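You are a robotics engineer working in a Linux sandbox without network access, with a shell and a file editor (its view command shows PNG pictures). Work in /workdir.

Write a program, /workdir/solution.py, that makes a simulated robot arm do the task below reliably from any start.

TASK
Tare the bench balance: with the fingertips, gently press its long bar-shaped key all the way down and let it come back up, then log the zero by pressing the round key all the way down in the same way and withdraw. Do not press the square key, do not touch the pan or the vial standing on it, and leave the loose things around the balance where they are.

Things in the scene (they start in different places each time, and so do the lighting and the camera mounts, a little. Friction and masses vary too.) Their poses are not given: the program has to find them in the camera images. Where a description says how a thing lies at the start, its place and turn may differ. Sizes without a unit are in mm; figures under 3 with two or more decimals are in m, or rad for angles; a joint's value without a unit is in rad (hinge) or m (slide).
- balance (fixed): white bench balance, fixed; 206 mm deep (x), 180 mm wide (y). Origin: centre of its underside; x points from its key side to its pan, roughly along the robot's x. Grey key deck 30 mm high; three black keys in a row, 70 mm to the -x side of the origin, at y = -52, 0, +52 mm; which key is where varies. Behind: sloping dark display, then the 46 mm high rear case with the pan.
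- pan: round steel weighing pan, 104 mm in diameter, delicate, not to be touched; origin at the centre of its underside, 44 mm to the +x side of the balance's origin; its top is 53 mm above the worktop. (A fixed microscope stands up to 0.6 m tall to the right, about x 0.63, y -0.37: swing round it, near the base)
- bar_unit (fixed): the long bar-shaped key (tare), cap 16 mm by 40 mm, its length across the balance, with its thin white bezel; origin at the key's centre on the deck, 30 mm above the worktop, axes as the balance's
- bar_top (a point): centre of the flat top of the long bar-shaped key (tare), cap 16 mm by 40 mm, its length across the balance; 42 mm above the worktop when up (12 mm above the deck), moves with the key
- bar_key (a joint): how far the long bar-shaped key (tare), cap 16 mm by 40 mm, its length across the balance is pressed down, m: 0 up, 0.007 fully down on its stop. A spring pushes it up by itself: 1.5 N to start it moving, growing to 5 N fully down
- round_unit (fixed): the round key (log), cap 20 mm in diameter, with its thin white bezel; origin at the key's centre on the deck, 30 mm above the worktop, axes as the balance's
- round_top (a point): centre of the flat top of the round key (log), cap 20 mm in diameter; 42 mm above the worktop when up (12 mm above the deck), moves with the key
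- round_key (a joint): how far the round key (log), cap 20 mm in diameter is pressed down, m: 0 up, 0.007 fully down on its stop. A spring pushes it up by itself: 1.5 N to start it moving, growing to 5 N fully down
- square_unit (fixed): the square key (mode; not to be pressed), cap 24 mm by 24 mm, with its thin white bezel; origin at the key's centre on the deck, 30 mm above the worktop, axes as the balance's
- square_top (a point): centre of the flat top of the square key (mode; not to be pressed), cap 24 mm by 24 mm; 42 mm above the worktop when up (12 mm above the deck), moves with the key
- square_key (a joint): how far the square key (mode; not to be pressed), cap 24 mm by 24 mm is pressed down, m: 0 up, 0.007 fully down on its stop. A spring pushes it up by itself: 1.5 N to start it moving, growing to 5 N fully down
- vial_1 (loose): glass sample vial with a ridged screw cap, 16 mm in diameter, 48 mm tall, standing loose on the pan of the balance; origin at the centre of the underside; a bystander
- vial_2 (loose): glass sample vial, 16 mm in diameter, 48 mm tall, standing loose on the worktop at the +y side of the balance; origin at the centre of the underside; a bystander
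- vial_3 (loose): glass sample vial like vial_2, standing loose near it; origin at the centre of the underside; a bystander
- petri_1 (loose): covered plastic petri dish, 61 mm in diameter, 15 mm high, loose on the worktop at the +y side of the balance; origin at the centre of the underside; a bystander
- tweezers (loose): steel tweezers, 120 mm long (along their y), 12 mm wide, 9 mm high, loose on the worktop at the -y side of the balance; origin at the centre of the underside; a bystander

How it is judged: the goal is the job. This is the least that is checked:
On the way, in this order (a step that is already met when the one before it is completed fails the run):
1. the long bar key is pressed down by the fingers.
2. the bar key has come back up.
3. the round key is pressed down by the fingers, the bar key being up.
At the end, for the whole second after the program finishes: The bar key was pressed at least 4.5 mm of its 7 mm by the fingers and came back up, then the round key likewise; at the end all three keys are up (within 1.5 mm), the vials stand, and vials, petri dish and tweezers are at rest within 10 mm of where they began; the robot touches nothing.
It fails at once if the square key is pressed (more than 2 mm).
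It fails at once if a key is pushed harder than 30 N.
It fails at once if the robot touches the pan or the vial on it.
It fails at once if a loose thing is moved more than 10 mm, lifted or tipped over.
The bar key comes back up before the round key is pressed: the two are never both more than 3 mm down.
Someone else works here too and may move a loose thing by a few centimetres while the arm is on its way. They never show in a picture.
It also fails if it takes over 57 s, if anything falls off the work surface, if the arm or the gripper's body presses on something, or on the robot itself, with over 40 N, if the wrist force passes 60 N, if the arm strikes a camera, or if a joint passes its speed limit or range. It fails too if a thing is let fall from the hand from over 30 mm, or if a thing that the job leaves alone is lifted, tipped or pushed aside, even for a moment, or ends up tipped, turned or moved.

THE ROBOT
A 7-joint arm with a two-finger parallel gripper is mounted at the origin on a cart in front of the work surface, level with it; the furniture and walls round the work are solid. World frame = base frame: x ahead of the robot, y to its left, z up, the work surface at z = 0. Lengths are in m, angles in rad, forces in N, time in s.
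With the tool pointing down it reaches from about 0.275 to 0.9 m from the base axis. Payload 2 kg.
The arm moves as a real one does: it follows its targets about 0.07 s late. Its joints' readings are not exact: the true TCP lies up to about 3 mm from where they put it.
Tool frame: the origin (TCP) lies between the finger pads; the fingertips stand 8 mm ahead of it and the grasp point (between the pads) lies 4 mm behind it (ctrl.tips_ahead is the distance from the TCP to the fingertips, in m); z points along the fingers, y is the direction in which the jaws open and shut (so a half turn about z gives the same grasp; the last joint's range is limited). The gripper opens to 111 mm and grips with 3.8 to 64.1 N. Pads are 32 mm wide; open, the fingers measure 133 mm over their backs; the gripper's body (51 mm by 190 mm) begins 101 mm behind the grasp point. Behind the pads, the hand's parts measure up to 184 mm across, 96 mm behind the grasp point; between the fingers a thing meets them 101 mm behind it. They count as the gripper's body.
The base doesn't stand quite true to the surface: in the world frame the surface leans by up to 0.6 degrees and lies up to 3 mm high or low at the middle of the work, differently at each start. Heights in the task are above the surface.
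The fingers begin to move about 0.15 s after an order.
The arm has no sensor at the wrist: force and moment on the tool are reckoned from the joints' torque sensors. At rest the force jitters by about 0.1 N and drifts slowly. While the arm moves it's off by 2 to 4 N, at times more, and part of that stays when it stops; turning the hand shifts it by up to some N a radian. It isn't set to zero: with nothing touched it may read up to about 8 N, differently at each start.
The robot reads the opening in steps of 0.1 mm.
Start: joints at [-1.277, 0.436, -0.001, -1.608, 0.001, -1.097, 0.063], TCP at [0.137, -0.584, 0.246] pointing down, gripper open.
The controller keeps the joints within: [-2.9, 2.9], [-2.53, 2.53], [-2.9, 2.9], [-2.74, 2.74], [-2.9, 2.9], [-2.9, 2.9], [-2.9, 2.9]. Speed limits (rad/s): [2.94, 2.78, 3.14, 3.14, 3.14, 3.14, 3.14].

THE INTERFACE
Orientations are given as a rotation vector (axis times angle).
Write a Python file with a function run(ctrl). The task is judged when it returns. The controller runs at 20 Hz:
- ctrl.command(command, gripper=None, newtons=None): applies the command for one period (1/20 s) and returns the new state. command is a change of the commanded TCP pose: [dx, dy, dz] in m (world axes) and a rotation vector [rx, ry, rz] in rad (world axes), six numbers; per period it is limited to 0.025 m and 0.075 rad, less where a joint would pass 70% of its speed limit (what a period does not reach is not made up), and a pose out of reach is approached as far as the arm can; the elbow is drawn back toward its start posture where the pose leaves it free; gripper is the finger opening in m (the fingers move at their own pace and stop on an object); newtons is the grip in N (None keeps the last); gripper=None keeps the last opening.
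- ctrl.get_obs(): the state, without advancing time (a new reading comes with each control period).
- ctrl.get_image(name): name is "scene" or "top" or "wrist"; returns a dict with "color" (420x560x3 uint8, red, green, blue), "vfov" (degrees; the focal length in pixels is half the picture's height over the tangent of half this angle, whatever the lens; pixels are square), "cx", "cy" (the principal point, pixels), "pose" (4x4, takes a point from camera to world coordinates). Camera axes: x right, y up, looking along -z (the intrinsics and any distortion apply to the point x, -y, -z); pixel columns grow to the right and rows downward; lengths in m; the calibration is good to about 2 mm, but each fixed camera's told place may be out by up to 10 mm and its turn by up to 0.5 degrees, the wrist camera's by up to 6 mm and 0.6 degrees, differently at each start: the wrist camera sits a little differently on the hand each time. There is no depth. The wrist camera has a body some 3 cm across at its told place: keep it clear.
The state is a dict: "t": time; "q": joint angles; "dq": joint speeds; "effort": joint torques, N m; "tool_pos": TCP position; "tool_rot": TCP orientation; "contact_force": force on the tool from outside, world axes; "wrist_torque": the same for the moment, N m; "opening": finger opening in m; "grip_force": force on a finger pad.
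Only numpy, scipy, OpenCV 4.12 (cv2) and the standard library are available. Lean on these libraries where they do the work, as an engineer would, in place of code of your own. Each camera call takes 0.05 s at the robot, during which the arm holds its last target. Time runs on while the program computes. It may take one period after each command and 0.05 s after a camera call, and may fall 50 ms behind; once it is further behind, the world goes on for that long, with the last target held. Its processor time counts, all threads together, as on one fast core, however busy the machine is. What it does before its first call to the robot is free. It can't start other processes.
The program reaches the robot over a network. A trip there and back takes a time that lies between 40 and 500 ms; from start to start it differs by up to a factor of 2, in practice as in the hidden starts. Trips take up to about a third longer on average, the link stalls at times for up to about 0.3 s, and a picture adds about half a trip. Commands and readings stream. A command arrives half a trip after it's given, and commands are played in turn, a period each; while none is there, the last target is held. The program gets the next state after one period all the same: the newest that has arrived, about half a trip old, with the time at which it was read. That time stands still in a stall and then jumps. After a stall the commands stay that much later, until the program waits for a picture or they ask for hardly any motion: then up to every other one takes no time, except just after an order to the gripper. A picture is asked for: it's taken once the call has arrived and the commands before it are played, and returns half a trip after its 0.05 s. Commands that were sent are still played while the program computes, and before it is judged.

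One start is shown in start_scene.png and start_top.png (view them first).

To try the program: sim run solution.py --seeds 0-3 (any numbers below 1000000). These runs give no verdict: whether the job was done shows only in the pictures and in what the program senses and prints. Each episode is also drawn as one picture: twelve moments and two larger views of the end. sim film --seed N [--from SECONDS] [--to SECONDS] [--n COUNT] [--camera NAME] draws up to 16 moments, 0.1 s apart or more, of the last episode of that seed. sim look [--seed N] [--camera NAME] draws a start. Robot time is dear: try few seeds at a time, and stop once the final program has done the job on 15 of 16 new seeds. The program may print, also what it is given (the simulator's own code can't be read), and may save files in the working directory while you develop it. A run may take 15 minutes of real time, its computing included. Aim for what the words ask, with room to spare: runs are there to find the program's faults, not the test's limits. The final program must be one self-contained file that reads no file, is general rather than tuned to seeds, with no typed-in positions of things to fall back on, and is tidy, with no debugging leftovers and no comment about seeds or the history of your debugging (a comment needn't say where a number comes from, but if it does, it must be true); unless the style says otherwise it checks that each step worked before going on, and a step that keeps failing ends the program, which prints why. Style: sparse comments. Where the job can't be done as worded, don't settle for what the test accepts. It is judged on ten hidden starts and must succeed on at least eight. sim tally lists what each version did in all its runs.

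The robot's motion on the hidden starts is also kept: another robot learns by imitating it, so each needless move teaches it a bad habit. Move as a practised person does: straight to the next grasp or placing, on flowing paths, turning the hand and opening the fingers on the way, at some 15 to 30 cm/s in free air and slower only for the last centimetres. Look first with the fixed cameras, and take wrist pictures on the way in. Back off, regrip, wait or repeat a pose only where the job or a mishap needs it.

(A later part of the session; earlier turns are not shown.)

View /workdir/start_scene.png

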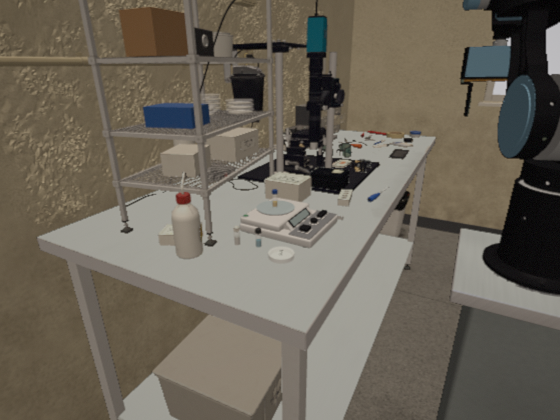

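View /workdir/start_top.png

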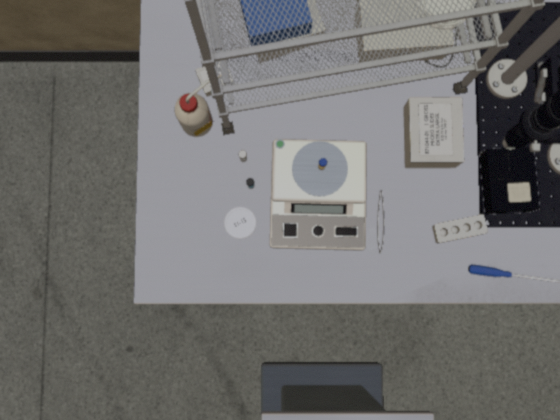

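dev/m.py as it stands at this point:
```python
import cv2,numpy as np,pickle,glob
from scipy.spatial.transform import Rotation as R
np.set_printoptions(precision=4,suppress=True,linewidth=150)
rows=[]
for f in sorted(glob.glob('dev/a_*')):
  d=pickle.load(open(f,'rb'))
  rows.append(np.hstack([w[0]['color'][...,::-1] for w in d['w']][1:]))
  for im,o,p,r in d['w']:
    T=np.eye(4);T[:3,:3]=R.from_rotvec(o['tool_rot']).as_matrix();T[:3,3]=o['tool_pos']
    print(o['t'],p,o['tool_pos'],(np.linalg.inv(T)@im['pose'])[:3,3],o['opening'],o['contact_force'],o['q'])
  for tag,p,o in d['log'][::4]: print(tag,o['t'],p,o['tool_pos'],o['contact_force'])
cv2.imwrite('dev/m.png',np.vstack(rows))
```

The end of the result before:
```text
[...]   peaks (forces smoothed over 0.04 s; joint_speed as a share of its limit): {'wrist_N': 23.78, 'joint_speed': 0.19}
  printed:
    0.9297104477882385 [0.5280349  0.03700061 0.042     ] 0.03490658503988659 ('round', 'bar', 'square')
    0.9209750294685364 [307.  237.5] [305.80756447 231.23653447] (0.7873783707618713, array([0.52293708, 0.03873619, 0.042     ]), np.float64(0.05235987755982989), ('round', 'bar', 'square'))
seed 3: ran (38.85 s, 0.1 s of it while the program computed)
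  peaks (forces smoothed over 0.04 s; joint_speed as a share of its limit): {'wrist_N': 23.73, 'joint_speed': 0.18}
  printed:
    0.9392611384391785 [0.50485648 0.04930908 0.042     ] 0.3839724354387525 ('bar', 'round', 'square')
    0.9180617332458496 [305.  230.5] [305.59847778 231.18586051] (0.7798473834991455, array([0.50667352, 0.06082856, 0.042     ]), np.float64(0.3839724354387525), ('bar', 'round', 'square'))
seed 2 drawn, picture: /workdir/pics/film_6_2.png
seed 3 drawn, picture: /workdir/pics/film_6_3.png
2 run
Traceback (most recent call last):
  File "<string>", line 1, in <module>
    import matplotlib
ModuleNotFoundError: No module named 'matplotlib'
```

```bash
cd /workdir; cat > dev/m.py <<'E'
import cv2,numpy as np,pickle,glob
np.set_printoptions(precision=1,suppress=True,linewidth=150)
rows=[]
for n,f in enumerate(sorted(glob.glob('dev/b_*'))):
  d=pickle.load(open(f,'rb'))
  rows.append(np.hstack([w[0]['color'][...,::-1] for w in d['w']]))
  L=[l for l in d['log'] if l[0]!='swing']
  for tag,p,o in L[20::3]: print(tag,'%.2f %.2f %.2f'%(o['t'],p[2]*1e3,o['tool_pos'][2]*1e3),o['contact_force'])
cv2.imwrite('dev/m.png',np.vstack(rows))
E
python3 dev/m.py
```

View /workdir/dev/m.png

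```text
m 6.12 60.41 66.53 [-0.7  1.7 -4.2]
h 6.28 60.00 60.70 [ 0.1  0.9 -4.6]
h 6.42 60.00 60.61 [ 0.1  0.7 -4.4]
h 6.58 60.00 61.29 [-0.3  0.5 -4.6]
h 6.72 60.00 61.08 [-0.2  0.7 -4.7]
h 6.88 60.00 60.53 [ 0.1  0.7 -4.5]
h 7.03 60.00 60.44 [ 0.   0.8 -4.5]
h 7.17 60.00 60.44 [-0.   0.9 -4.4]
bar 7.33 59.80 60.43 [-0.2  0.8 -4.4]
bar 7.47 59.50 60.36 [-0.3  0.8 -4.4]
bar 7.62 59.20 60.03 [-0.3  0.7 -4.4]
bar 7.78 58.90 59.68 [-0.2  0.9 -4.6]
bar 7.93 58.60 59.38 [-0.3  0.7 -4.5]
bar 8.07 58.30 59.10 [-0.3  0.9 -4.2]
bar 8.23 58.00 58.79 [-0.4  0.9 -4.2]
bar 8.38 57.70 58.50 [-0.4  0.8 -4.3]
bar 8.53 57.40 58.20 [-0.1  0.8 -4.4]
bar 8.68 57.10 57.89 [-0.1  0.6 -4.4]
bar 8.82 56.80 57.61 [ 0.   0.5 -4.4]
bar 8.97 56.50 57.32 [ 0.   0.6 -4.5]
bar 9.11 56.20 57.04 [-0.1  0.7 -4.4]
bar 9.28 55.90 56.69 [ 0.   0.4 -4.5]
bar 9.43 55.60 56.41 [-0.2  0.4 -4.3]
bar 9.58 55.30 56.09 [-0.2  0.4 -4.2]
bar 9.62 55.00 56.02 [-0.3  0.4 -4.2]
bar 9.88 54.70 55.63 [-0.4  0.4 -4.3]
bar 10.03 54.40 55.42 [-0.4  0.4 -4. ]
bar 10.17 54.10 55.08 [-0.3  0.4 -4.4]
bar 10.33 53.80 54.74 [-0.3  0.4 -4.5]
bar 10.48 53.50 54.45 [-0.3  0.2 -4.6]
bar 10.62 53.20 54.17 [-0.2  0.3 -4.5]
bar 10.78 52.90 53.86 [-0.2  0.4 -4.5]
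bar 10.93 52.60 53.57 [-0.1 -0.  -4.5]
bar 11.07 52.30 53.27 [ 0.   0.  -4.5]
bar 11.22 52.00 52.97 [-0.  -0.  -4.4]
bar 11.38 51.70 52.67 [-0.2 -0.  -4.3]
bar 11.53 51.40 52.37 [-0.2 -0.1 -4.3]
bar 11.68 51.10 52.07 [-0.4 -0.2 -4.3]
bar 11.82 50.80 51.77 [-0.1 -0.1 -4.1]
bar 11.97 50.50 51.47 [ 0.2 -0.1 -4. ]
bar 12.13 50.20 51.16 [ 0.1 -0.  -4.3]
bar 12.28 49.90 50.85 [ 0.2 -0.1 -4.2]
bar 12.43 49.60 50.57 [ 0.2 -0.  -4.3]
bar 12.57 49.30 50.27 [ 0.3 -0.1 -4.2]
bar 12.72 49.00 49.97 [ 0.3 -0.3 -4.1]
bar 12.88 48.70 49.66 [ 0.  -0.2 -4.1]
bar 13.03 48.40 49.37 [ 0.1 -0.2 -4. ]
bar 13.17 48.10 49.06 [-0.1 -0.3 -3.9]
bar 13.32 47.80 48.58 [-0.3 -0.3 -2.6]
bar 13.48 47.50 48.37 [-0.6 -0.3 -2.4]
bar 13.62 47.20 48.07 [-0.3 -0.1 -2.4]
bar 13.78 46.90 47.72 [-0.1 -0.1 -2.4]
bar 13.93 46.60 47.42 [ 0.  -0.2 -2.4]
bar 14.07 46.30 47.15 [-0.1 -0.1 -2.2]
bar 14.23 46.00 46.82 [ 0.   0.1 -2. ]
bar 14.38 45.70 46.52 [-0.1  0.1 -1.8]
bar 14.53 45.40 46.23 [-0.   0.3 -1.9]
bar 14.68 45.10 45.91 [ 0.1  0.3 -1.7]
bar 14.83 44.80 45.61 [-0.1  0.3 -1.6]
bar 14.97 44.50 45.33 [-0.   0.4 -1.4]
bar 15.13 44.20 45.02 [-0.3  0.7 -1.2]
bar 15.28 43.90 44.73 [-0.3  0.7 -1.1]
bar 15.41 43.60 44.47 [-0.1  0.9 -0.7]
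bar 15.57 43.30 44.15 [-0.4  1.3 -0.3]
bar 15.73 43.00 43.82 [-0.5  1.  -0.1]
bar 15.88 42.70 43.53 [-0.6  1.4 -0.2]
bar 16.03 42.40 43.23 [-1.   1.4  0.4]
bar 16.18 42.10 42.94 [-1.   1.4  0.5]
bar 16.33 41.80 42.64 [-1.1  1.5  0.6]
bar 16.48 41.50 42.36 [-1.1  1.5  0.5]
bar 16.62 41.20 42.08 [-1.6  1.6  0.7]
bar 16.78 40.90 41.76 [-1.8  1.3  0.8]
bar 16.79 40.60 41.75 [-1.7  1.4  0.8]
bar 17.07 40.30 41.54 [-2.6  1.6  5.6]
bottom 17.23 40.20 41.40 [-3.4  2.4 12.1]
bottom 17.38 40.20 41.39 [-3.6  2.4 12.9]
bottom 17.52 40.20 41.40 [-3.5  2.3 12.3]
bottom 17.67 40.20 41.41 [-3.3  2.2 11.9]
bottom 17.82 40.20 41.41 [-3.1  2.2 11.5]
bottom 17.98 40.20 41.39 [-3.2  2.4 13.1]
bottom 18.12 40.20 41.39 [-3.1  2.5 13. ]
up 18.52 41.10 41.39 [-3.1  2.5 12.5]
up 18.66 42.00 41.40 [-2.9  2.9 12.2]
up 18.81 42.90 41.50 [-1.7  2.2  7.3]
up 18.96 43.80 41.81 [-0.3  2.1  0.7]
up 18.97 44.70 41.84 [-0.2  2.2  0.6]
up 19.26 45.60 43.91 [-0.1  2.2 -1. ]
up 19.40 46.50 44.77 [ 0.1  2.  -1.5]
up 19.57 47.40 45.98 [-0.   2.3 -2.5]
up 19.71 48.30 46.86 [-0.   1.9 -2.8]
up 19.86 49.20 47.75 [ 0.1  1.8 -3.5]
up 20.01 50.10 48.66 [ 0.5  1.8 -4.3]
up 20.16 51.00 49.39 [-0.7  1.3 -5.7]
up 20.31 51.90 50.33 [-0.7  1.3 -5.7]
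up 20.46 52.80 51.35 [-0.7  1.3 -5.8]
up 20.61 53.70 52.28 [-0.6  1.2 -5.9]
up 20.74 54.60 53.09 [-0.8  1.1 -5.9]
up 20.90 55.50 54.05 [-0.8  0.9 -5.9]
up 21.07 56.40 55.06 [-0.7  1.7 -5.9]
up 21.21 57.30 55.91 [-0.8  1.4 -5.8]
up 21.37 58.20 56.86 [-0.7  1.6 -6.1]
up 21.51 59.10 57.71 [-0.7  1.6 -5.9]
up 21.67 60.00 58.66 [-0.6  1.5 -5.5]
h 21.81 60.30 59.51 [-0.6  1.5 -5.7]
h 21.96 60.30 60.41 [-0.3  0.8 -5.7]
h 22.12 60.30 60.87 [-0.2  0.7 -5.8]
m 22.25 60.40 60.87 [-0.2  0.7 -5.8]
m 22.41 64.01 60.87 [-0.3  0.6 -5.8]
m 22.56 70.09 61.88 [-0.3  0.5 -6.3]
m 22.72 72.00 68.64 [-0.4  0.5 -5.1]
m 22.87 71.78 73.51 [-0.5  0.8 -4.6]
m 23.01 70.62 73.53 [-0.6  1.1 -4.8]
m 23.14 68.37 72.63 [-1.   1.2 -3.9]
m 23.32 65.51 70.00 [-1.2  1.7 -4.1]
m 23.46 62.78 67.06 [-1.3  1.1 -3.7]
m 23.62 60.87 63.87 [-0.7  1.5 -4.1]
m 23.76 60.07 61.68 [-1.6  1.  -4. ]
h 23.90 60.00 60.50 [-1.1  1.  -2.9]
h 24.07 60.00 60.31 [-0.9  1.6 -3.1]
h 24.22 60.00 60.31 [-0.8  1.6 -3. ]
h 24.35 60.00 60.31 [-0.9  1.2 -3. ]
h 24.51 60.00 60.31 [-0.8  1.3 -3.2]
h 24.66 60.00 60.31 [-0.8  1.2 -2.9]
h 24.82 60.00 60.33 [-0.9  1.1 -3.1]
round 24.96 59.60 60.39 [-0.6  0.9 -3. ]
round 25.06 59.00 60.42 [-0.7  1.  -3.1]
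round 25.27 58.40 59.87 [-0.5  1.1 -3.4]
round 25.42 57.80 59.52 [-0.7  1.  -3.5]
round 25.56 57.20 58.98 [-0.8  0.8 -3.1]
round 25.72 56.60 58.38 [-0.8  0.7 -3.3]
round 25.86 56.00 57.72 [-0.6  0.7 -3.3]
round 26.01 55.40 57.07 [-0.3  0.9 -3. ]
round 26.15 54.80 56.48 [-0.2  0.6 -3.1]
round 26.31 54.20 55.84 [-0.5  0.3 -3.3]
round 26.37 53.60 55.60 [-0.6  0.3 -3.4]
round 26.61 53.00 54.63 [-0.6 -0.1 -3.5]
round 26.77 52.40 54.00 [-0.9 -0.4 -3.4]
round 26.90 51.80 53.47 [-1.  -0.5 -3.1]
round 27.06 51.20 52.84 [-1.  -0.5 -3.3]
round 27.20 50.60 52.27 [-1.1 -0.4 -3.5]
round 27.36 50.00 51.64 [-1.2 -0.2 -3.6]
round 27.52 49.40 51.01 [-1.1 -0.4 -3.3]
round 27.67 48.80 50.41 [-0.9 -0.4 -3.2]
round 27.82 48.20 49.81 [-0.8 -0.2 -3.2]
round 27.97 47.60 49.22 [-0.9 -0.1 -3.1]
round 28.12 47.00 48.62 [-0.7 -0.  -3.5]
round 28.26 46.40 48.11 [-1.1  0.1 -1.8]
round 28.36 45.80 47.75 [-1.1  0.2 -1.7]
round 28.57 45.20 46.88 [-0.9  0.1 -1.3]
round 28.70 44.60 46.33 [-0.7  0.1 -0.9]
round 28.86 44.00 45.68 [-0.5 -0.2 -0.3]
round 29.01 43.40 45.08 [-0.7 -0.2 -0.2]
round 29.17 42.80 44.44 [-0.8 -0.7  0.1]
round 29.31 42.20 43.88 [-0.9 -0.7  0.3]
round 29.46 41.60 43.28 [-1.2 -1.3  0.8]
round 29.62 41.00 42.64 [-1.3 -1.3  1. ]
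round 29.77 40.40 42.04 [-1.6 -1.4  1.4]
round 29.91 39.80 41.48 [-1.7 -1.2  1.5]
bottom 30.06 39.40 41.08 [-2.7 -1.3  9.8]
bottom 30.22 39.40 40.96 [-3.7 -0.5 16.1]
bottom 30.37 39.40 40.88 [-4.3 -0.1 20.4]
bottom 30.52 39.40 40.89 [-4.2 -0.6 20.5]
bottom 30.63 39.40 40.88 [-4.4 -0.6 20.4]
bottom 30.63 39.40 40.88 [-4.4 -0.6 20.4]
bottom 30.96 39.40 40.88 [-4.2 -0.6 20.4]
up 31.38 40.00 40.89 [-4.1 -1.1 20.6]
up 31.53 40.90 40.88 [-4.2 -1.2 20.5]
up 31.67 41.80 40.94 [-3.4 -1.6 17.5]
up 31.82 42.70 41.15 [-1.8 -2.5  6.1]
up 31.98 43.60 41.44 [-0.5 -3.3  1.3]
up 32.12 44.50 42.55 [ 0.  -3.8  0.2]
up 32.27 45.40 44.14 [-0.  -1.8 -0.8]
up 32.42 46.30 45.34 [-0.1 -2.4 -1.6]
up 32.57 47.20 46.25 [-0.6 -2.  -2. ]
up 32.73 48.10 46.90 [-0.7 -1.8 -2.4]
up 32.88 49.00 47.73 [-0.8 -1.3 -2.7]
up 33.02 49.90 48.63 [-1.4  0.2 -4.1]
up 33.18 50.80 49.50 [-1.7  0.3 -4.2]
up 33.33 51.70 50.54 [-1.6  0.2 -4.2]
up 33.48 52.60 51.46 [-1.7  0.3 -4.5]
up 33.62 53.50 52.38 [-1.7  0.3 -4.4]
up 33.76 54.40 53.19 [-1.6  0.1 -4.1]
up 33.92 55.30 54.21 [-1.6  0.2 -4.5]
up 34.08 56.20 55.16 [-1.1  0.2 -4.6]
up 34.23 57.10 56.06 [-1.1 -0.  -4.9]
up 34.38 58.00 56.91 [-1.   0.2 -4.8]
up 34.47 58.90 57.47 [-0.7  0.1 -5. ]
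up 34.67 59.80 58.65 [-1.   0.4 -5.2]
h 34.83 60.10 59.54 [-1.2  0.2 -5.2]
h 34.98 60.10 60.40 [-1.2  0.1 -5.2]
h 35.13 60.10 60.68 [-1.3  0.  -5.3]
m 35.27 60.20 60.69 [-1.2  0.1 -5.3]
m 35.42 63.88 60.69 [-1.2  0.  -5.3]
m 35.57 70.06 61.20 [-1. -0. -6.]
m 35.72 72.00 66.80 [-0.2  0.4 -5.7]
m 6.14 60.41 69.40 [-0.9  0.9  0.2]
h 6.29 60.00 61.47 [-0.2 -0.1  1.1]
h 6.42 60.00 60.30 [-0.6  0.   1.1]
h 6.58 60.00 61.08 [-0.8  0.4  1.3]
h 6.74 60.00 61.24 [-0.7  0.5  1.6]
h 6.88 60.00 60.70 [-0.8  0.4  1.4]
h 7.03 60.00 60.45 [-1.   0.4  1.4]
h 7.18 60.00 60.45 [-0.8  0.4  1.4]
bar 7.32 59.80 60.45 [-0.9  0.3  1.4]
bar 7.49 59.50 60.41 [-0.9  0.1  1.4]
bar 7.63 59.20 60.16 [-0.6  0.2  1.4]
bar 7.78 58.90 59.83 [-0.6  0.2  1.3]
bar 7.92 58.60 59.54 [-0.6  0.1  1.4]
bar 8.08 58.30 59.24 [-0.6  0.1  1.5]
bar 8.22 58.00 58.96 [-0.7  0.1  1.3]
bar 8.39 57.70 58.62 [-0.6 -0.1  1.4]
bar 8.53 57.40 58.34 [-0.7  0.   1.2]
bar 8.69 57.10 58.03 [-0.7  0.2  1.1]
bar 8.82 56.80 57.77 [-0.6  0.3  1. ]
bar 8.99 56.50 57.43 [-0.6  0.4  1.1]
bar 9.14 56.20 57.12 [-0.7  0.3  1. ]
bar 9.28 55.90 56.84 [-0.8  0.3  1.1]
bar 9.44 55.60 56.52 [-0.9  0.4  1.1]
bar 9.58 55.30 56.24 [-0.8  0.4  1.1]
bar 9.72 55.00 55.96 [-0.9  0.4  1.2]
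bar 9.88 54.70 55.66 [-1.   0.4  1.2]
bar 10.03 54.40 55.36 [-0.8  0.4  1.4]
bar 10.17 54.10 55.08 [-0.7  0.5  1.4]
bar 10.34 53.80 54.73 [-1.   0.3  1.2]
bar 10.48 53.50 54.44 [-1.2  0.3  1.2]
bar 10.62 53.20 54.17 [-1.3  0.4  1.2]
bar 10.78 52.90 53.86 [-1.1  0.4  1.1]
bar 10.93 52.60 53.56 [-1.2  0.5  1.3]
bar 11.07 52.30 53.26 [-1.   0.4  1.1]
bar 11.23 52.00 52.94 [-1.1  0.2  1.2]
bar 11.38 51.70 52.67 [-1.1  0.5  1.1]
bar 11.53 51.40 52.39 [-1.3  0.5  0.8]
bar 11.68 51.10 52.07 [-1.3  0.5  0.7]
bar 11.83 50.80 51.77 [-1.4  0.3  0.7]
bar 11.97 50.50 51.49 [-1.2  0.5  0.7]
bar 12.13 50.20 51.18 [-1.2  0.5  0.6]
bar 12.29 49.90 50.86 [-1.   0.5  0.6]
bar 12.44 49.60 50.56 [-1.1  0.4  0.7]
bar 12.57 49.30 50.29 [-1.1  0.6  0.6]
bar 12.73 49.00 49.98 [-1.3  0.3  0.5]
bar 12.89 48.70 49.66 [-1.4  0.5  0.4]
bar 12.99 48.40 49.46 [-1.3  0.6  0.3]
bar 13.18 48.10 49.07 [-1.3  0.5  0.4]
bar 13.32 47.80 48.68 [-1.4  0.7  0.3]
bar 13.48 47.50 48.36 [-1.2  0.5  0.3]
bar 13.61 47.20 48.13 [-1.2  0.7  0. ]
bar 13.77 46.90 47.81 [-1.4  0.6  0.3]
bar 13.94 46.60 47.46 [-1.3  0.7  0.3]
bar 14.08 46.30 47.18 [-1.3  0.9  0.3]
bar 14.23 46.00 46.95 [-1.5  1.1  1.6]
bar 14.38 45.70 46.65 [-1.5  0.9  1.8]
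bar 14.53 45.40 46.33 [-1.7  1.   1.9]
bar 14.68 45.10 46.01 [-1.9  1.2  1.9]
bar 14.84 44.80 45.70 [-2.  1.  2.]
bar 14.93 44.50 45.51 [-1.9  1.1  2.2]
bar 14.93 44.20 45.51 [-1.9  1.1  2.2]
bar 15.28 43.90 45.10 [-2.1  0.8  2.4]
bar 15.43 43.60 44.67 [-2.1  1.   2.6]
bar 15.58 43.30 44.11 [-2.   0.9  2.6]
bar 15.74 43.00 43.92 [-1.8  0.8  2.9]
bar 15.89 42.70 43.64 [-1.9  0.6  3.2]
bar 16.03 42.40 43.34 [-2.1  0.6  3.3]
bar 16.19 42.10 43.02 [-2.2  0.5  3.6]
bar 16.32 41.80 42.77 [-2.5  0.6  3.8]
bar 16.48 41.50 42.46 [-2.6  0.5  3.9]
bar 16.62 41.20 42.18 [-2.9  0.5  4. ]
bar 16.78 40.90 41.87 [-3.4  0.4  4.1]
bar 16.93 40.60 41.56 [-3.4  0.7  4.2]
bar 17.08 40.30 41.24 [-3.1  0.8  4.5]
bar 17.24 40.00 40.92 [-3.   0.8  4.8]
bar 17.39 39.70 40.61 [-3.1  1.1  5. ]
bar 17.52 39.40 40.35 [-2.9  1.1  4.9]
bar 17.68 39.10 40.03 [-2.8  1.2  5.4]
bar 17.83 38.80 39.93 [-3.4  1.6 10.3]
bottom 17.98 38.60 39.86 [-3.9  2.  13.9]
bottom 18.14 38.60 39.79 [-4.3  2.2 17.7]
bottom 18.27 38.60 39.79 [-4.2  2.2 18. ]
bottom 18.43 38.60 39.80 [-4.   2.2 17.6]
bottom 18.58 38.60 39.80 [-4.   2.  17.1]
bottom 18.73 38.60 39.81 [-3.9  2.2 16.9]
bottom 18.86 38.60 39.81 [-3.8  2.2 16.5]
up 19.33 39.20 39.79 [-3.8  2.2 18. ]
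up 19.49 40.10 39.79 [-3.9  2.2 18.1]
up 19.63 41.00 39.82 [-3.3  2.2 16.1]
up 19.78 41.90 39.99 [-1.6  1.3  7.2]
up 19.91 42.80 40.32 [-0.6  1.6  5.2]
up 20.08 43.70 41.90 [-0.6  1.7  4.3]
up 20.23 44.60 43.30 [-0.9  1.2  3.5]
up 20.37 45.50 44.26 [-1.   1.2  2.9]
up 20.53 46.40 45.30 [-0.8  1.1  1.9]
up 20.68 47.30 46.23 [-0.5  0.8  1.5]
up 20.84 48.20 47.17 [-1.3  0.4 -0.3]
up 20.99 49.10 47.90 [-1.1  0.4 -0.4]
up 21.12 50.00 48.76 [-1.2  0.5 -0.4]
up 21.27 50.90 49.80 [-1.3  0.1 -0.1]
up 21.44 51.80 50.84 [-1.  -0.1 -0. ]
up 21.59 52.70 51.75 [-1.2 -0.1 -0.1]
up 21.73 53.60 52.56 [-0.9 -0.1  0.2]
up 21.87 54.50 53.41 [-0.9  0.   0.2]
up 22.04 55.40 54.46 [-0.6  0.1  0.2]
up 22.19 56.30 55.37 [-0.8 -0.1  0.2]
up 22.33 57.20 56.21 [-0.7  0.3  0.3]
up 22.48 58.10 57.11 [-1.   0.1  0.4]
up 22.64 59.00 58.07 [-0.8 -0.1  0.2]
up 22.79 59.90 58.97 [-0.7  0.2  0.3]
h 22.93 60.20 59.81 [-0.4  0.2  0.2]
h 23.08 60.20 60.67 [-0.1  0.2  0.4]
h 23.23 60.20 60.78 [-0.2  0.4  0.3]
m 23.36 60.30 60.78 [-0.1  0.3  0.3]
m 23.53 63.95 60.78 [-0.3  0.2  0.3]
m 23.69 70.08 61.27 [-0.4  0.4  0.1]
m 23.83 72.00 66.40 [-0.8  0.6  0.8]
m 23.99 71.78 73.05 [-1.   0.3  1.1]
m 24.14 70.62 73.60 [-1.   0.2  0.4]
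m 24.28 68.37 72.82 [-0.8  0.2  0.9]
m 24.44 65.51 70.38 [-0.7 -0.4  0.8]
m 24.59 62.78 67.53 [-0.2 -0.4  1. ]
m 24.71 60.87 65.21 [-0.8 -0.8  0.5]
m 24.88 60.07 62.21 [-0.9 -0.3 -0.3]
h 25.04 60.00 60.71 [-0.8  0.9 -0.1]
h 25.18 60.00 60.42 [-0.7  0.4  0.3]
h 25.33 60.00 60.43 [-0.8  0.5  0.2]
h 25.48 60.00 60.43 [-0.8  0.5  0.1]
h 25.63 60.00 60.42 [-0.8  0.4  0.1]
h 25.79 60.00 60.42 [-0.8  0.6  0.3]
h 25.94 60.00 60.42 [-0.8  0.5  0.1]
round 26.08 59.60 60.42 [-0.8  0.6  0.1]
round 26.24 59.00 60.41 [-1.   0.5  0.2]
round 26.38 58.40 59.91 [-0.8  0.5  0.3]
round 26.54 57.80 59.12 [-0.6  0.9  0.2]
round 26.68 57.20 58.60 [-0.6  0.8  0.2]
round 26.84 56.60 57.97 [-0.7  0.6  0.3]
round 26.99 56.00 57.38 [-0.3  0.6  0.5]
round 27.13 55.40 56.82 [-0.6  0.4  0.4]
round 27.27 54.80 56.26 [-0.7  0.2  0.5]
round 27.44 54.20 55.55 [-0.9  0.1  0.1]
round 27.59 53.60 54.94 [-0.8  0.1 -0.1]
round 27.71 53.00 54.47 [-0.8 -0.2 -0.2]
round 27.89 52.40 53.73 [-0.9 -0.5  0.1]
round 28.03 51.80 53.16 [-1.1 -0.4  0. ]
round 28.18 51.20 52.56 [-1.  -0.5  0.1]
round 28.33 50.60 51.96 [-0.9 -0.7  0.1]
round 28.49 50.00 51.33 [-0.9 -0.5  0. ]
round 28.64 49.40 50.73 [-0.6 -0.4  0.1]
round 28.78 48.80 50.16 [-0.7 -0.2  0.2]
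round 28.94 48.20 49.53 [-0.4 -0.3 -0.1]
round 29.07 47.60 49.03 [-0.5 -0.3  0.2]
round 29.23 47.00 48.36 [-0.7 -0.1  0.1]
round 29.38 46.40 47.76 [-0.8 -0.1  0.3]
round 29.53 45.80 47.16 [-0.5 -0.1  0.3]
round 29.68 45.20 46.64 [-0.6  0.1  2.1]
round 29.83 44.60 46.04 [-0.8  0.3  2.4]
round 29.98 44.00 45.41 [-0.6  0.3  2.8]
round 30.13 43.40 44.80 [-0.7  0.1  3.3]
round 30.29 42.80 44.17 [-0.8  0.1  3.5]
round 30.44 42.20 43.57 [-0.5 -0.   3.9]
round 30.58 41.60 43.01 [-0.8 -0.   3.9]
round 30.73 41.00 42.41 [-0.7  0.2  4.4]
round 30.87 40.40 41.88 [-0.9  0.2  4.6]
round 31.04 39.80 41.18 [-0.8  0.3  5.2]
round 31.18 39.20 40.72 [-0.7  0.3  5.4]
round 31.34 38.60 40.09 [-0.8  0.3  5.6]
bottom 31.48 38.20 39.78 [-1.9  1.  15. ]
bottom 31.62 38.20 39.68 [-2.9  1.2 20.6]
bottom 31.79 38.20 39.62 [-3.5  1.3 24.4]
bottom 31.93 38.20 39.62 [-3.4  1.1 24.3]
bottom 32.08 38.20 39.62 [-3.4  1.  24.4]
bottom 32.21 38.20 39.61 [-3.4  0.8 24.4]
bottom 32.38 38.20 39.62 [-3.3  0.7 24.3]
up 32.83 38.80 39.61 [-3.4  0.6 24.4]
up 32.98 39.70 39.61 [-3.3  0.6 24.4]
up 33.13 40.60 39.64 [-2.7  0.5 23. ]
up 33.27 41.50 39.84 [-0.9 -0.5 11.7]
up 33.42 42.40 40.12 [ 0.6 -1.5  5.4]
up 33.55 43.30 40.89 [ 1.6 -2.4  4.7]
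up 33.73 44.20 42.81 [0.8 0.3 3.1]
up 33.88 45.10 44.00 [0.9 0.1 2.3]
up 34.02 46.00 44.93 [ 0.9 -0.2  1.8]
up 34.17 46.90 45.84 [ 1.2 -0.3  1.4]
up 34.32 47.80 46.63 [1.2 0.  0.8]
up 34.48 48.70 47.44 [-0.3  0.8 -0.8]
up 34.63 49.60 48.37 [-0.1  0.5 -0.9]
up 34.75 50.50 49.24 [-0.1  0.5 -0.7]
up 34.93 51.40 50.43 [ 0.1  0.4 -0.8]
up 35.07 52.30 51.24 [-0.2  0.4 -1. ]
up 35.22 53.20 52.16 [-0.1  0.4 -0.9]
up 35.37 54.10 53.06 [-0.2  0.2 -0.6]
up 35.52 55.00 54.02 [-0.5  0.2 -0.7]
up 35.67 55.90 54.86 [-0.  -0.  -0.5]
up 35.83 56.80 55.87 [ 0.2 -0.  -0.3]
up 35.98 57.70 56.72 [-0.   0.  -0.4]
up 36.12 58.60 57.62 [-0.1 -0.  -0.4]
up 36.25 59.50 58.37 [-0.5  0.1 -0.5]
h 36.42 60.10 59.37 [-0.6  0.3 -0.4]
h 36.58 60.10 60.36 [-0.5  0.2 -0.2]
h 36.71 60.10 60.68 [-0.4  0.2 -0.3]
h 36.88 60.10 60.68 [-0.5  0.1 -0.3]
m 37.03 62.04 60.68 [-0.5  0.2 -0.2]
m 37.17 68.22 60.71 [-0.3  0.4 -0.4]
m 37.33 71.90 63.94 [-0.4  0.1 -0.1]
```

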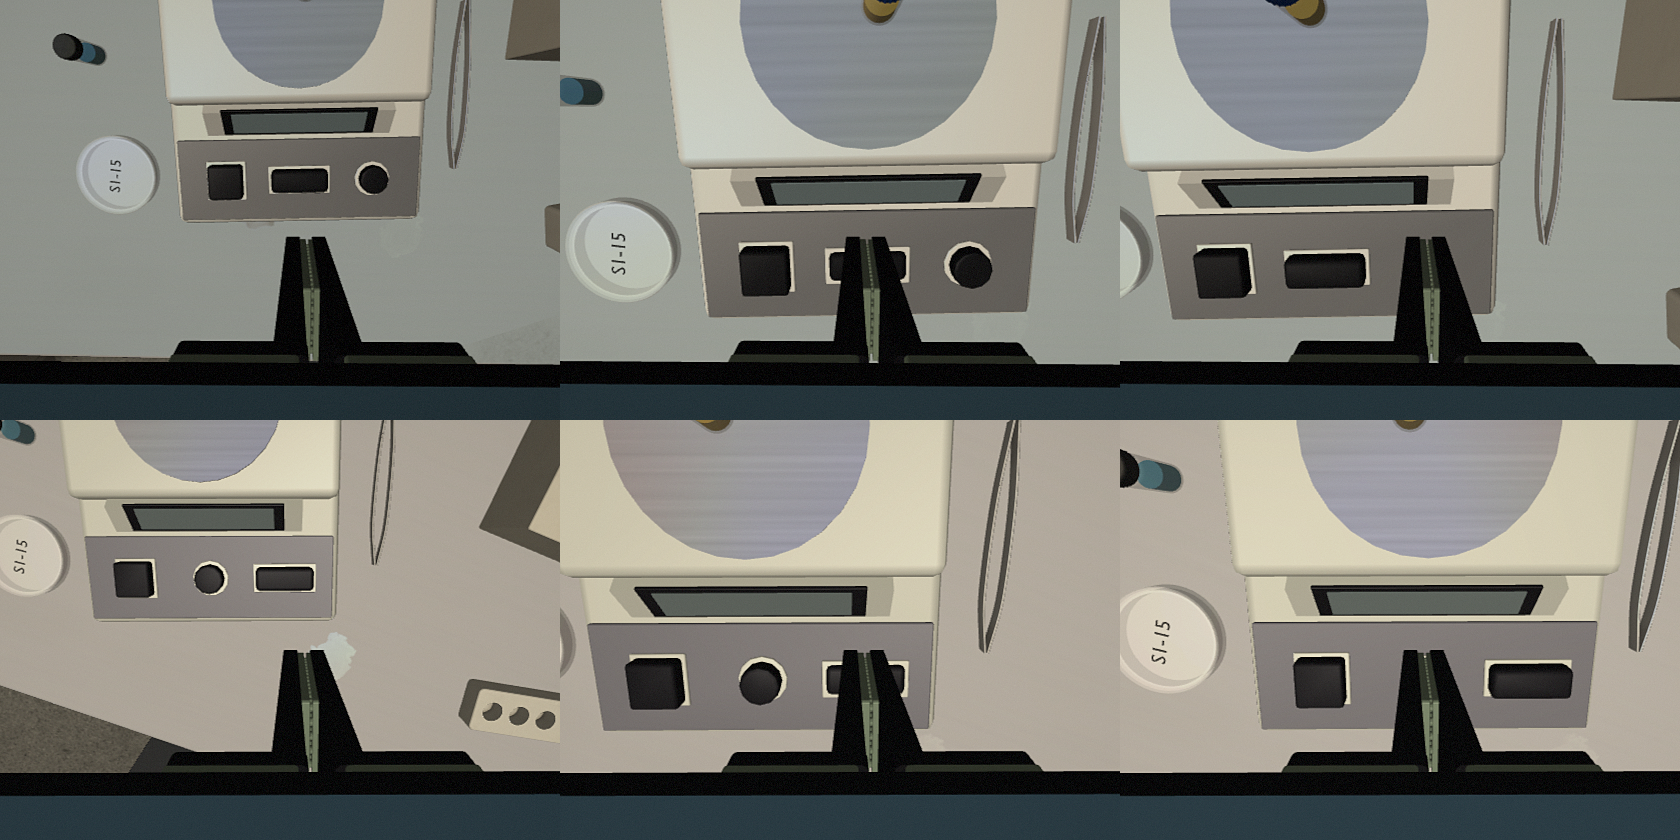

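```bash
cd /workdir; cat > solution.py <<'E'
"""Tare the bench balance: press its bar key, then its round key, with shut fingertips."""
import itertools

import cv2
import numpy as np
from scipy.interpolate import BPoly, CubicSpline
from scipy.linalg import cholesky, solve_triangular
from scipy.spatial.transform import Rotation, Slerp

cv2.setNumThreads(1)

DT = 0.05
UP = np.array([0.0, 0.0, 1.0])
STILL = np.zeros(3)
TRIES = 3

CAPS = {"bar": (0.016, 0.040), "round": (0.020, 0.020), "square": (0.024, 0.024)}
KEY_PITCH = 0.052
KEY_TOP = 0.042
KEY_MIDDLE = 0.036
KEY_TRAVEL = 0.007
SPRING_START, SPRING_END = 1.5, 5.0
PAD_WIDTH = 0.032

SWING_RADIUS = 0.38
SWING_SPEED = 0.27
FEEL_SPEED = 0.010
CREEP_SPEED = 0.001
RELEASE_SPEED = 0.015
STOP_FORCE = 2.0  # above the fully compressed spring
MAX_FORCE = 10.0


class Failure(Exception):
    pass


def focal(image):
    return image["color"].shape[0] / 2 / np.tan(np.radians(image["vfov"]) / 2)


def project(image, points):
    p = (points - image["pose"][:3, 3]) @ image["pose"][:3, :3]
    scale = focal(image) / p[..., 2]
    return np.stack([image["cx"] - scale * p[..., 0], image["cy"] + scale * p[..., 1]], -1)


class KeyRow:
    """The three keys: the middle one's place, the balance's yaw, their order along its y."""

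    def __init__(self, centre, yaw, order, score):
        self.centre, self.yaw, self.order, self.score = centre, yaw, order, score
        self.turn = Rotation.from_euler("z", yaw)

    def top(self, name):
        side = self.turn.apply([0, KEY_PITCH * (self.order.index(name) - 1), 0])
        return np.r_[self.centre[:2], KEY_TOP] + side

    def hand(self):
        return self.turn * Rotation.from_euler("x", np.pi)

    def viewpoint(self, name):
        """Above the key and short of it, so that the fingers hide none of the row."""
        return self.top(name) + self.turn.apply([-0.035, 0, 0.09])


def key_template(name, step):
    """A black cap in a white bezel on the grey deck, from above."""
    fine = 8
    shape = (2 * int(0.018 / step) + 1, 2 * int(0.025 / step) + 1)
    x, y = np.meshgrid(*[(np.arange(n * fine) - (n * fine - 1) / 2) * step / fine for n in shape],
                       indexing="ij")
    a, b = np.array(CAPS[name]) / 2
    outside = np.hypot(x, y) - a if name == "round" else np.maximum(abs(x) - a, abs(y) - b)
    shade = np.select([outside < 0, outside < 0.003], [0.15, 1.0], 0.6).astype(np.float32)
    shade = cv2.resize(shade, shape[::-1], interpolation=cv2.INTER_AREA)
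    return cv2.GaussianBlur(shade, (0, 0), 0.0012 / step)


def match_row(image, centre, reach, yaws, step):
    """The best match of the key row over place, yaw and order, in the rectified picture."""
    grey = cv2.cvtColor(image["color"], cv2.COLOR_RGB2GRAY).astype(np.float32)
    templates = {name: key_template(name, step) for name in CAPS}
    half_rows, half_cols = np.array(templates["bar"].shape) // 2
    n, gap = int(reach / step), round(KEY_PITCH / step)
    corners = np.float32([[0, 0], [0, 2 * n], [2 * n, 2 * n], [2 * n, 0]])
    best = None
    for yaw in yaws:
        to_world = step * Rotation.from_euler("z", yaw).as_matrix()[:, [1, 0]].T
        pixels = project(image, centre + (corners - n) @ to_world)
        warp = cv2.getPerspectiveTransform(pixels.astype(np.float32), corners)
        flat = cv2.warpPerspective(grey, warp, (2 * n + 1, 2 * n + 1))
        fits = {name: cv2.matchTemplate(flat, template, cv2.TM_CCOEFF_NORMED)
                for name, template in templates.items()}
        for order in itertools.permutations(CAPS):
            right, middle, left = (fits[name] for name in order)
            fit = (right[:, :-2 * gap] + middle[:, gap:-gap] + left[:, 2 * gap:]) / 3
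            _, score, _, (col, row) = cv2.minMaxLoc(fit)
            if best is None or score > best.score:
                offset = np.array([col + gap + half_cols - n, row + half_rows - n]) @ to_world
                best = KeyRow(centre + offset, yaw, order, score)
    return best


def refine_row(image, row):
    return match_row(image, row.centre, 0.11, row.yaw + np.radians(np.arange(-3, 4)), 0.001)


def align_to_fingers(image, tip_edge):
    """The wrist picture with its camera shifted so that tip_edge falls on the fingertips seen."""
    reach, above, below, side = 26, 8, 24, 30
    x, y = np.meshgrid(np.arange(-side, side + 1), np.arange(-above, below + 1))
    prongs = (y >= 0) & (abs(x) >= 7) & (abs(x) <= 20 + 0.2 * y)
    expected = project(image, tip_edge)
    u, v = np.round(expected).astype(int) - reach
    bright = cv2.GaussianBlur(image["color"].max(axis=2).astype(np.float32), (0, 0), 0.8)
    window = bright[v - above:v + 2 * reach + below + 1, u - side:u + 2 * reach + side + 1]
    black = float(np.percentile(window[-below:], 10))
    fit = cv2.matchTemplate(np.clip(window, black, black + 30), (~prongs).astype(np.float32),
                            cv2.TM_CCOEFF_NORMED)
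    _, score, _, (col, row) = cv2.minMaxLoc(fit)
    if score < 0.55:
        return None
    pose = image["pose"].copy()
    depth = (pose[:3, 3] - tip_edge) @ pose[:3, 2]
    right, down = ([u + col, v + row - 0.5] - expected) * depth / focal(image)
    pose[:3, 3] -= pose[:3, :3] @ [right, -down, 0]
    return dict(image, pose=pose)


def spring_force(depth):
    return (depth > 0) * (SPRING_START + (SPRING_END - SPRING_START) * depth / KEY_TRAVEL)


def fit_spring(samples):
    """From (height, force) samples, the likeliest and the highest plausible height at which
    the key's spring acts. The force reading's zero is taken to wander as a random walk."""
    z, force = np.array(samples[-80:]).T
    tops = np.arange(z.min(), z.max() + 0.001, 0.00005)
    index = np.arange(len(z))
    noise = 0.15 ** 2 * np.eye(len(z)) + 0.15 ** 2 * np.minimum.outer(index, index) + 20.0 ** 2
    rest = force[:, None] - spring_force(tops - z[:, None])
    cost = np.sum(solve_triangular(cholesky(noise, lower=True), rest, lower=True) ** 2, axis=0)
    return np.mean(tops[cost < cost.min() + 1]), np.max(tops[cost < cost.min() + 8])


class Arm:
    """Keeps the commanded pose and velocity, so that each move flows out of the last."""

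    def __init__(self, ctrl):
        self.ctrl = ctrl
        self.state = ctrl.get_obs()
        self.pos = np.array(self.state["tool_pos"])
        self.rot = Rotation.from_rotvec(self.state["tool_rot"])
        self.vel = STILL
        self.samples = []

    def step(self, pos, rot=None, **grip):
        """Command one period; True if a new reading came."""
        rot = self.rot if rot is None else rot
        state = self.ctrl.command(np.r_[pos - self.pos, (rot * self.rot.inv()).as_rotvec()], **grip)
        fresh = state["t"] > self.state["t"]
        self.state, self.vel, self.pos, self.rot = state, (pos - self.pos) / DT, pos, rot
        if fresh:
            self.samples.append((state["tool_pos"][2], state["contact_force"][2]))
        return fresh

    def glide(self, *legs, rot=None):
        """Pass smoothly through legs of (seconds, position, velocity)."""
        times = np.cumsum([0] + [round(leg[0] / DT) for leg in legs]) * DT
        knots = [[self.pos, self.vel, STILL]] + [[pos, vel, STILL] for _, pos, vel in legs]
        path = BPoly.from_derivatives(times, knots)
        turn = Slerp([0, 1], Rotation.concatenate([self.rot, self.rot if rot is None else rot]))
        for share in np.linspace(0, 1, round(times[-1] / DT) + 1)[1:]:
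            self.step(path(share * times[-1]), turn(share ** 2 * (3 - 2 * share)))

    def swing(self, goal, rot):
        """Swing round near the base to goal, turning the hand and shutting the fingers."""
        bearing = np.mean([np.arctan2(p[1], p[0]) for p in (self.pos, goal)])
        via = np.array([SWING_RADIUS * np.cos(bearing), SWING_RADIUS * np.sin(bearing),
                        max(self.pos[2], goal[2]) - 0.02])
        points = np.array([self.pos, via, goal])
        along = np.r_[0, np.cumsum(np.linalg.norm(np.diff(points, axis=0), axis=1))]
        path = CubicSpline(along / along[-1], points)
        turn = Slerp([0, 1], Rotation.concatenate([self.rot, rot]))
        speeds = np.convolve(np.ones(round(along[-1] / SWING_SPEED / DT)), np.hanning(18)[1:-1])
        shares = np.minimum(np.cumsum(speeds) / speeds.sum(), 1)
        self.step(path(shares[0]), turn(shares[0]), gripper=0.0, newtons=5.0)
        for share in shares[1:]:
            self.step(path(share), turn(share))

    def wrist_picture(self):
        image = self.ctrl.get_image("wrist")
        self.state, self.vel = self.ctrl.get_obs(), STILL
        for _ in range(40):
            if (np.linalg.norm(self.state["tool_pos"] - self.pos) < 0.003
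                    and self.state["opening"] < 0.003):
                break
            self.step(self.pos)
        else:
            raise Failure("the hand did not arrive above the keys with its fingers shut")
        tip_edge = self.state["tool_pos"] + Rotation.from_rotvec(self.state["tool_rot"]).apply(
            [PAD_WIDTH / 2, 0, self.ctrl.tips_ahead])
        return align_to_fingers(image, tip_edge)


def look_from_top(ctrl):
    for _ in range(TRIES):
        image = ctrl.get_image("top")
        eye, axis = image["pose"][:3, 3], image["pose"][:3, 2]
        centre = eye + axis * (KEY_MIDDLE - eye[2]) / axis[2]
        row = match_row(image, centre, 0.36, np.radians(np.arange(-60, 61, 5)), 0.002)
        row = refine_row(image, row)
        if row.score > 0.7:
            return row
    raise Failure("the keys were not found in the top picture")


def look_from_wrist(arm, row):
    for _ in range(TRIES):
        image = arm.wrist_picture()
        if image is not None:
            seen = refine_row(image, row)
            if seen.score > 0.55 and seen.order == row.order:
                return seen
    raise Failure("the wrist picture did not confirm the fingertips and the keys")


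def push_down(arm, lowest):
    """Feel for the key's spring and brake ahead of the stop, which is too stiff to meet at
    speed over a lagging link. Returns the TCP height of first touch, None unless fully down."""
    arm.samples = arm.samples[-1:]
    top = highest = arm.samples[0][0]
    limit = arm.samples[0][1] + MAX_FORCE
    on_spring, fresh = False, True
    while arm.pos[2] > lowest:
        z, force = arm.samples[-1]
        if force > limit:
            break
        if not on_spring:
            top, highest = fit_spring(arm.samples)
            on_spring = top - z > 0.7 * KEY_TRAVEL
            if on_spring:
                zero = np.mean([f - spring_force(top - h) for h, f in arm.samples[-4:]])
                limit, highest = zero + SPRING_END + STOP_FORCE, top
        room = arm.pos[2] - (highest - KEY_TRAVEL)
        speed = np.clip(room / 0.15, CREEP_SPEED if fresh else 0, FEEL_SPEED)
        fresh = arm.step(arm.pos - UP * speed * DT)
    z, force = arm.samples[-1]
    on_stop = on_spring and force > limit and abs(top - z - KEY_TRAVEL) < 0.0015
    return top if on_stop else None


def press(arm, name, row, top, doubt, onward):
    """Press the key under the descending hand, let it up and flow on along onward(top).
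    top is the expected TCP height of first touch, good to doubt; returns the one felt."""
    for _ in range(TRIES):
        felt = push_down(arm, top - doubt - KEY_TRAVEL - 0.002)
        if felt is not None:
            bottom = arm.samples[-1][0]
            lift = felt + 0.005 - arm.pos[2]
            arm.samples = []
            arm.glide((0.2, arm.pos + UP * RELEASE_SPEED * 0.1, UP * RELEASE_SPEED))
            while arm.pos[2] < felt + 0.005:
                arm.step(arm.pos + UP * RELEASE_SPEED * DT)
            onward(felt)
            rising = [(z, f) for z, f in arm.samples]
            return felt


def run(ctrl):
    pass
E
python3 - <<'E'
s=open('/workdir/solution.py').read()
s=s[:s.index('def press(arm')]+'''def let_up(arm, top):
    """Rise with the key until clear of it; True if its spring was felt all the way up."""
    arm.samples = []
    while not arm.samples or arm.samples[-1][0] < top + 0.002:
        if arm.pos[2] > top + 0.03:
            return False
        arm.step(arm.pos + UP * min(max(arm.vel[2], 0) + 0.1 * DT, RELEASE_SPEED) * DT)
    rising = [(z, force) for z, force in arm.samples if z > top - 0.8 * KEY_TRAVEL]
    return len(rising) > 1 and fit_spring(rising)[1] > top - 0.0015


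def approach(arm, point, rot):
    """Move over point and come down on it, arriving at the feeling speed."""
    gap = point - arm.pos
    seconds = 0.7 + 5 * np.linalg.norm(gap)
    if gap[2] < -0.03:
        arm.glide((seconds, point, -UP * FEEL_SPEED), rot=rot)
    else:
        crest = arm.pos + gap / 2
        crest[2] = max(arm.pos[2], point[2]) + 0.012
        arm.glide((seconds / 2, crest, 1.875 * gap * [1, 1, 0] / seconds),
                  (seconds / 2, point, -UP * FEEL_SPEED), rot=rot)


def press(arm, row, name, top, doubt):
    """Press a key fully and let it up. top is the expected TCP height of first touch,
    good to doubt; returns the height felt."""
    for _ in range(TRIES):
        approach(arm, np.r_[row.top(name)[:2], top + doubt + 0.002], row.hand())
        felt = push_down(arm, top - doubt - KEY_TRAVEL - 0.002)
        travel = None if felt is None else felt - arm.samples[-1][0]
        if felt is None:
            fault = "was not felt to go down to its stop"
        elif not let_up(arm, felt):
            fault = "was not felt to come back up"
        else:
            print(f"The {name} key went down {1000 * travel:.1f} mm to its stop and came back up.")
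            return felt
        print(f"The {name} key {fault}.")
        withdraw(arm, row, name)
        row = look_from_wrist(arm, row)
    raise Failure(f"the {name} key {fault} in {TRIES} tries")


def withdraw(arm, row, name):
    if arm.vel[2] <= 0:
        arm.glide((0.6, arm.pos + UP * 0.015, UP * 0.04))
    arm.glide((1.0, row.viewpoint(name), STILL))


def run(ctrl):
    try:
        row = look_from_top(ctrl)
        arm = Arm(ctrl)
        arm.swing(row.viewpoint("bar"), row.hand())
        row = look_from_wrist(arm, row)
        top = press(arm, row, "bar", KEY_TOP + ctrl.tips_ahead, doubt=0.007)
        press(arm, row, "round", top, doubt=0.003)
        withdraw(arm, row, "round")
    except Failure as failure:
        print(f"Stopped: {failure}.")
'''
open('/workdir/solution.py','w').write(s)
E
cat > dev/wrap.py <<'E'

import pickle as _p, time as _t, sys as _s
_run=run
class _C:
    def __init__(s,c): s.c=c; s.tips_ahead=c.tips_ahead; s.log=[]; s.im=[]; s.p=c.get_obs()['tool_pos'].copy()
    def get_obs(s): return s.c.get_obs()
    def get_image(s,n):
        im=s.c.get_image(n); s.im.append((n,im,s.c.get_obs())); return im
    def command(s,d,**k):
        o=s.c.command(d,**k); s.p=s.p+d[:3]; s.log.append((_s._getframe(2).f_code.co_name,s.p,o)); return o
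def run(ctrl):
    c=_C(ctrl); _run(c)
    n='dev/c_%d.pkl'%(_t.time()*1e4); print(n)
    _p.dump((c.log,c.im),open(n,'wb'))
E
cat solution.py dev/wrap.py > logged.py; sim run logged.py --seeds 4-6
```

```text
seed 4: ran (17.02 s, 0.21 s of it while the program computed)
  peaks (forces smoothed over 0.04 s; joint_speed as a share of its limit): {'wrist_N': 11.54, 'joint_speed': 0.18}
  printed:
    The bar key went down 6.8 mm to its stop and came back up.
    The round key went down 7.2 mm to its stop and came back up.
    dev/c_17992178370477.pkl
seed 5: ran (17.41 s, 0.23 s of it while the program computed)
  peaks (forces smoothed over 0.04 s; joint_speed as a share of its limit): {'wrist_N': 11.2, 'joint_speed': 0.2}
  printed:
    The bar key went down 6.9 mm to its stop and came back up.
    The round key went down 7.3 mm to its stop and came back up.
    dev/c_17992178367658.pkl
seed 6: ran (15.19 s, 0.19 s of it while the program computed)
  peaks (forces smoothed over 0.04 s; joint_speed as a share of its limit): {'wrist_N': 11.77, 'joint_speed': 0.2}
  printed:
    The bar key went down 7.0 mm to its stop and came back up.
    The round key went down 6.8 mm to its stop and came back up.
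    dev/c_17992178358541.pkl
seed 4 drawn, picture: /workdir/pics/film_9_4.png
seed 5 drawn, picture: /workdir/pics/film_9_5.png
seed 6 drawn, picture: /workdir/pics/film_9_6.png
3 run
```

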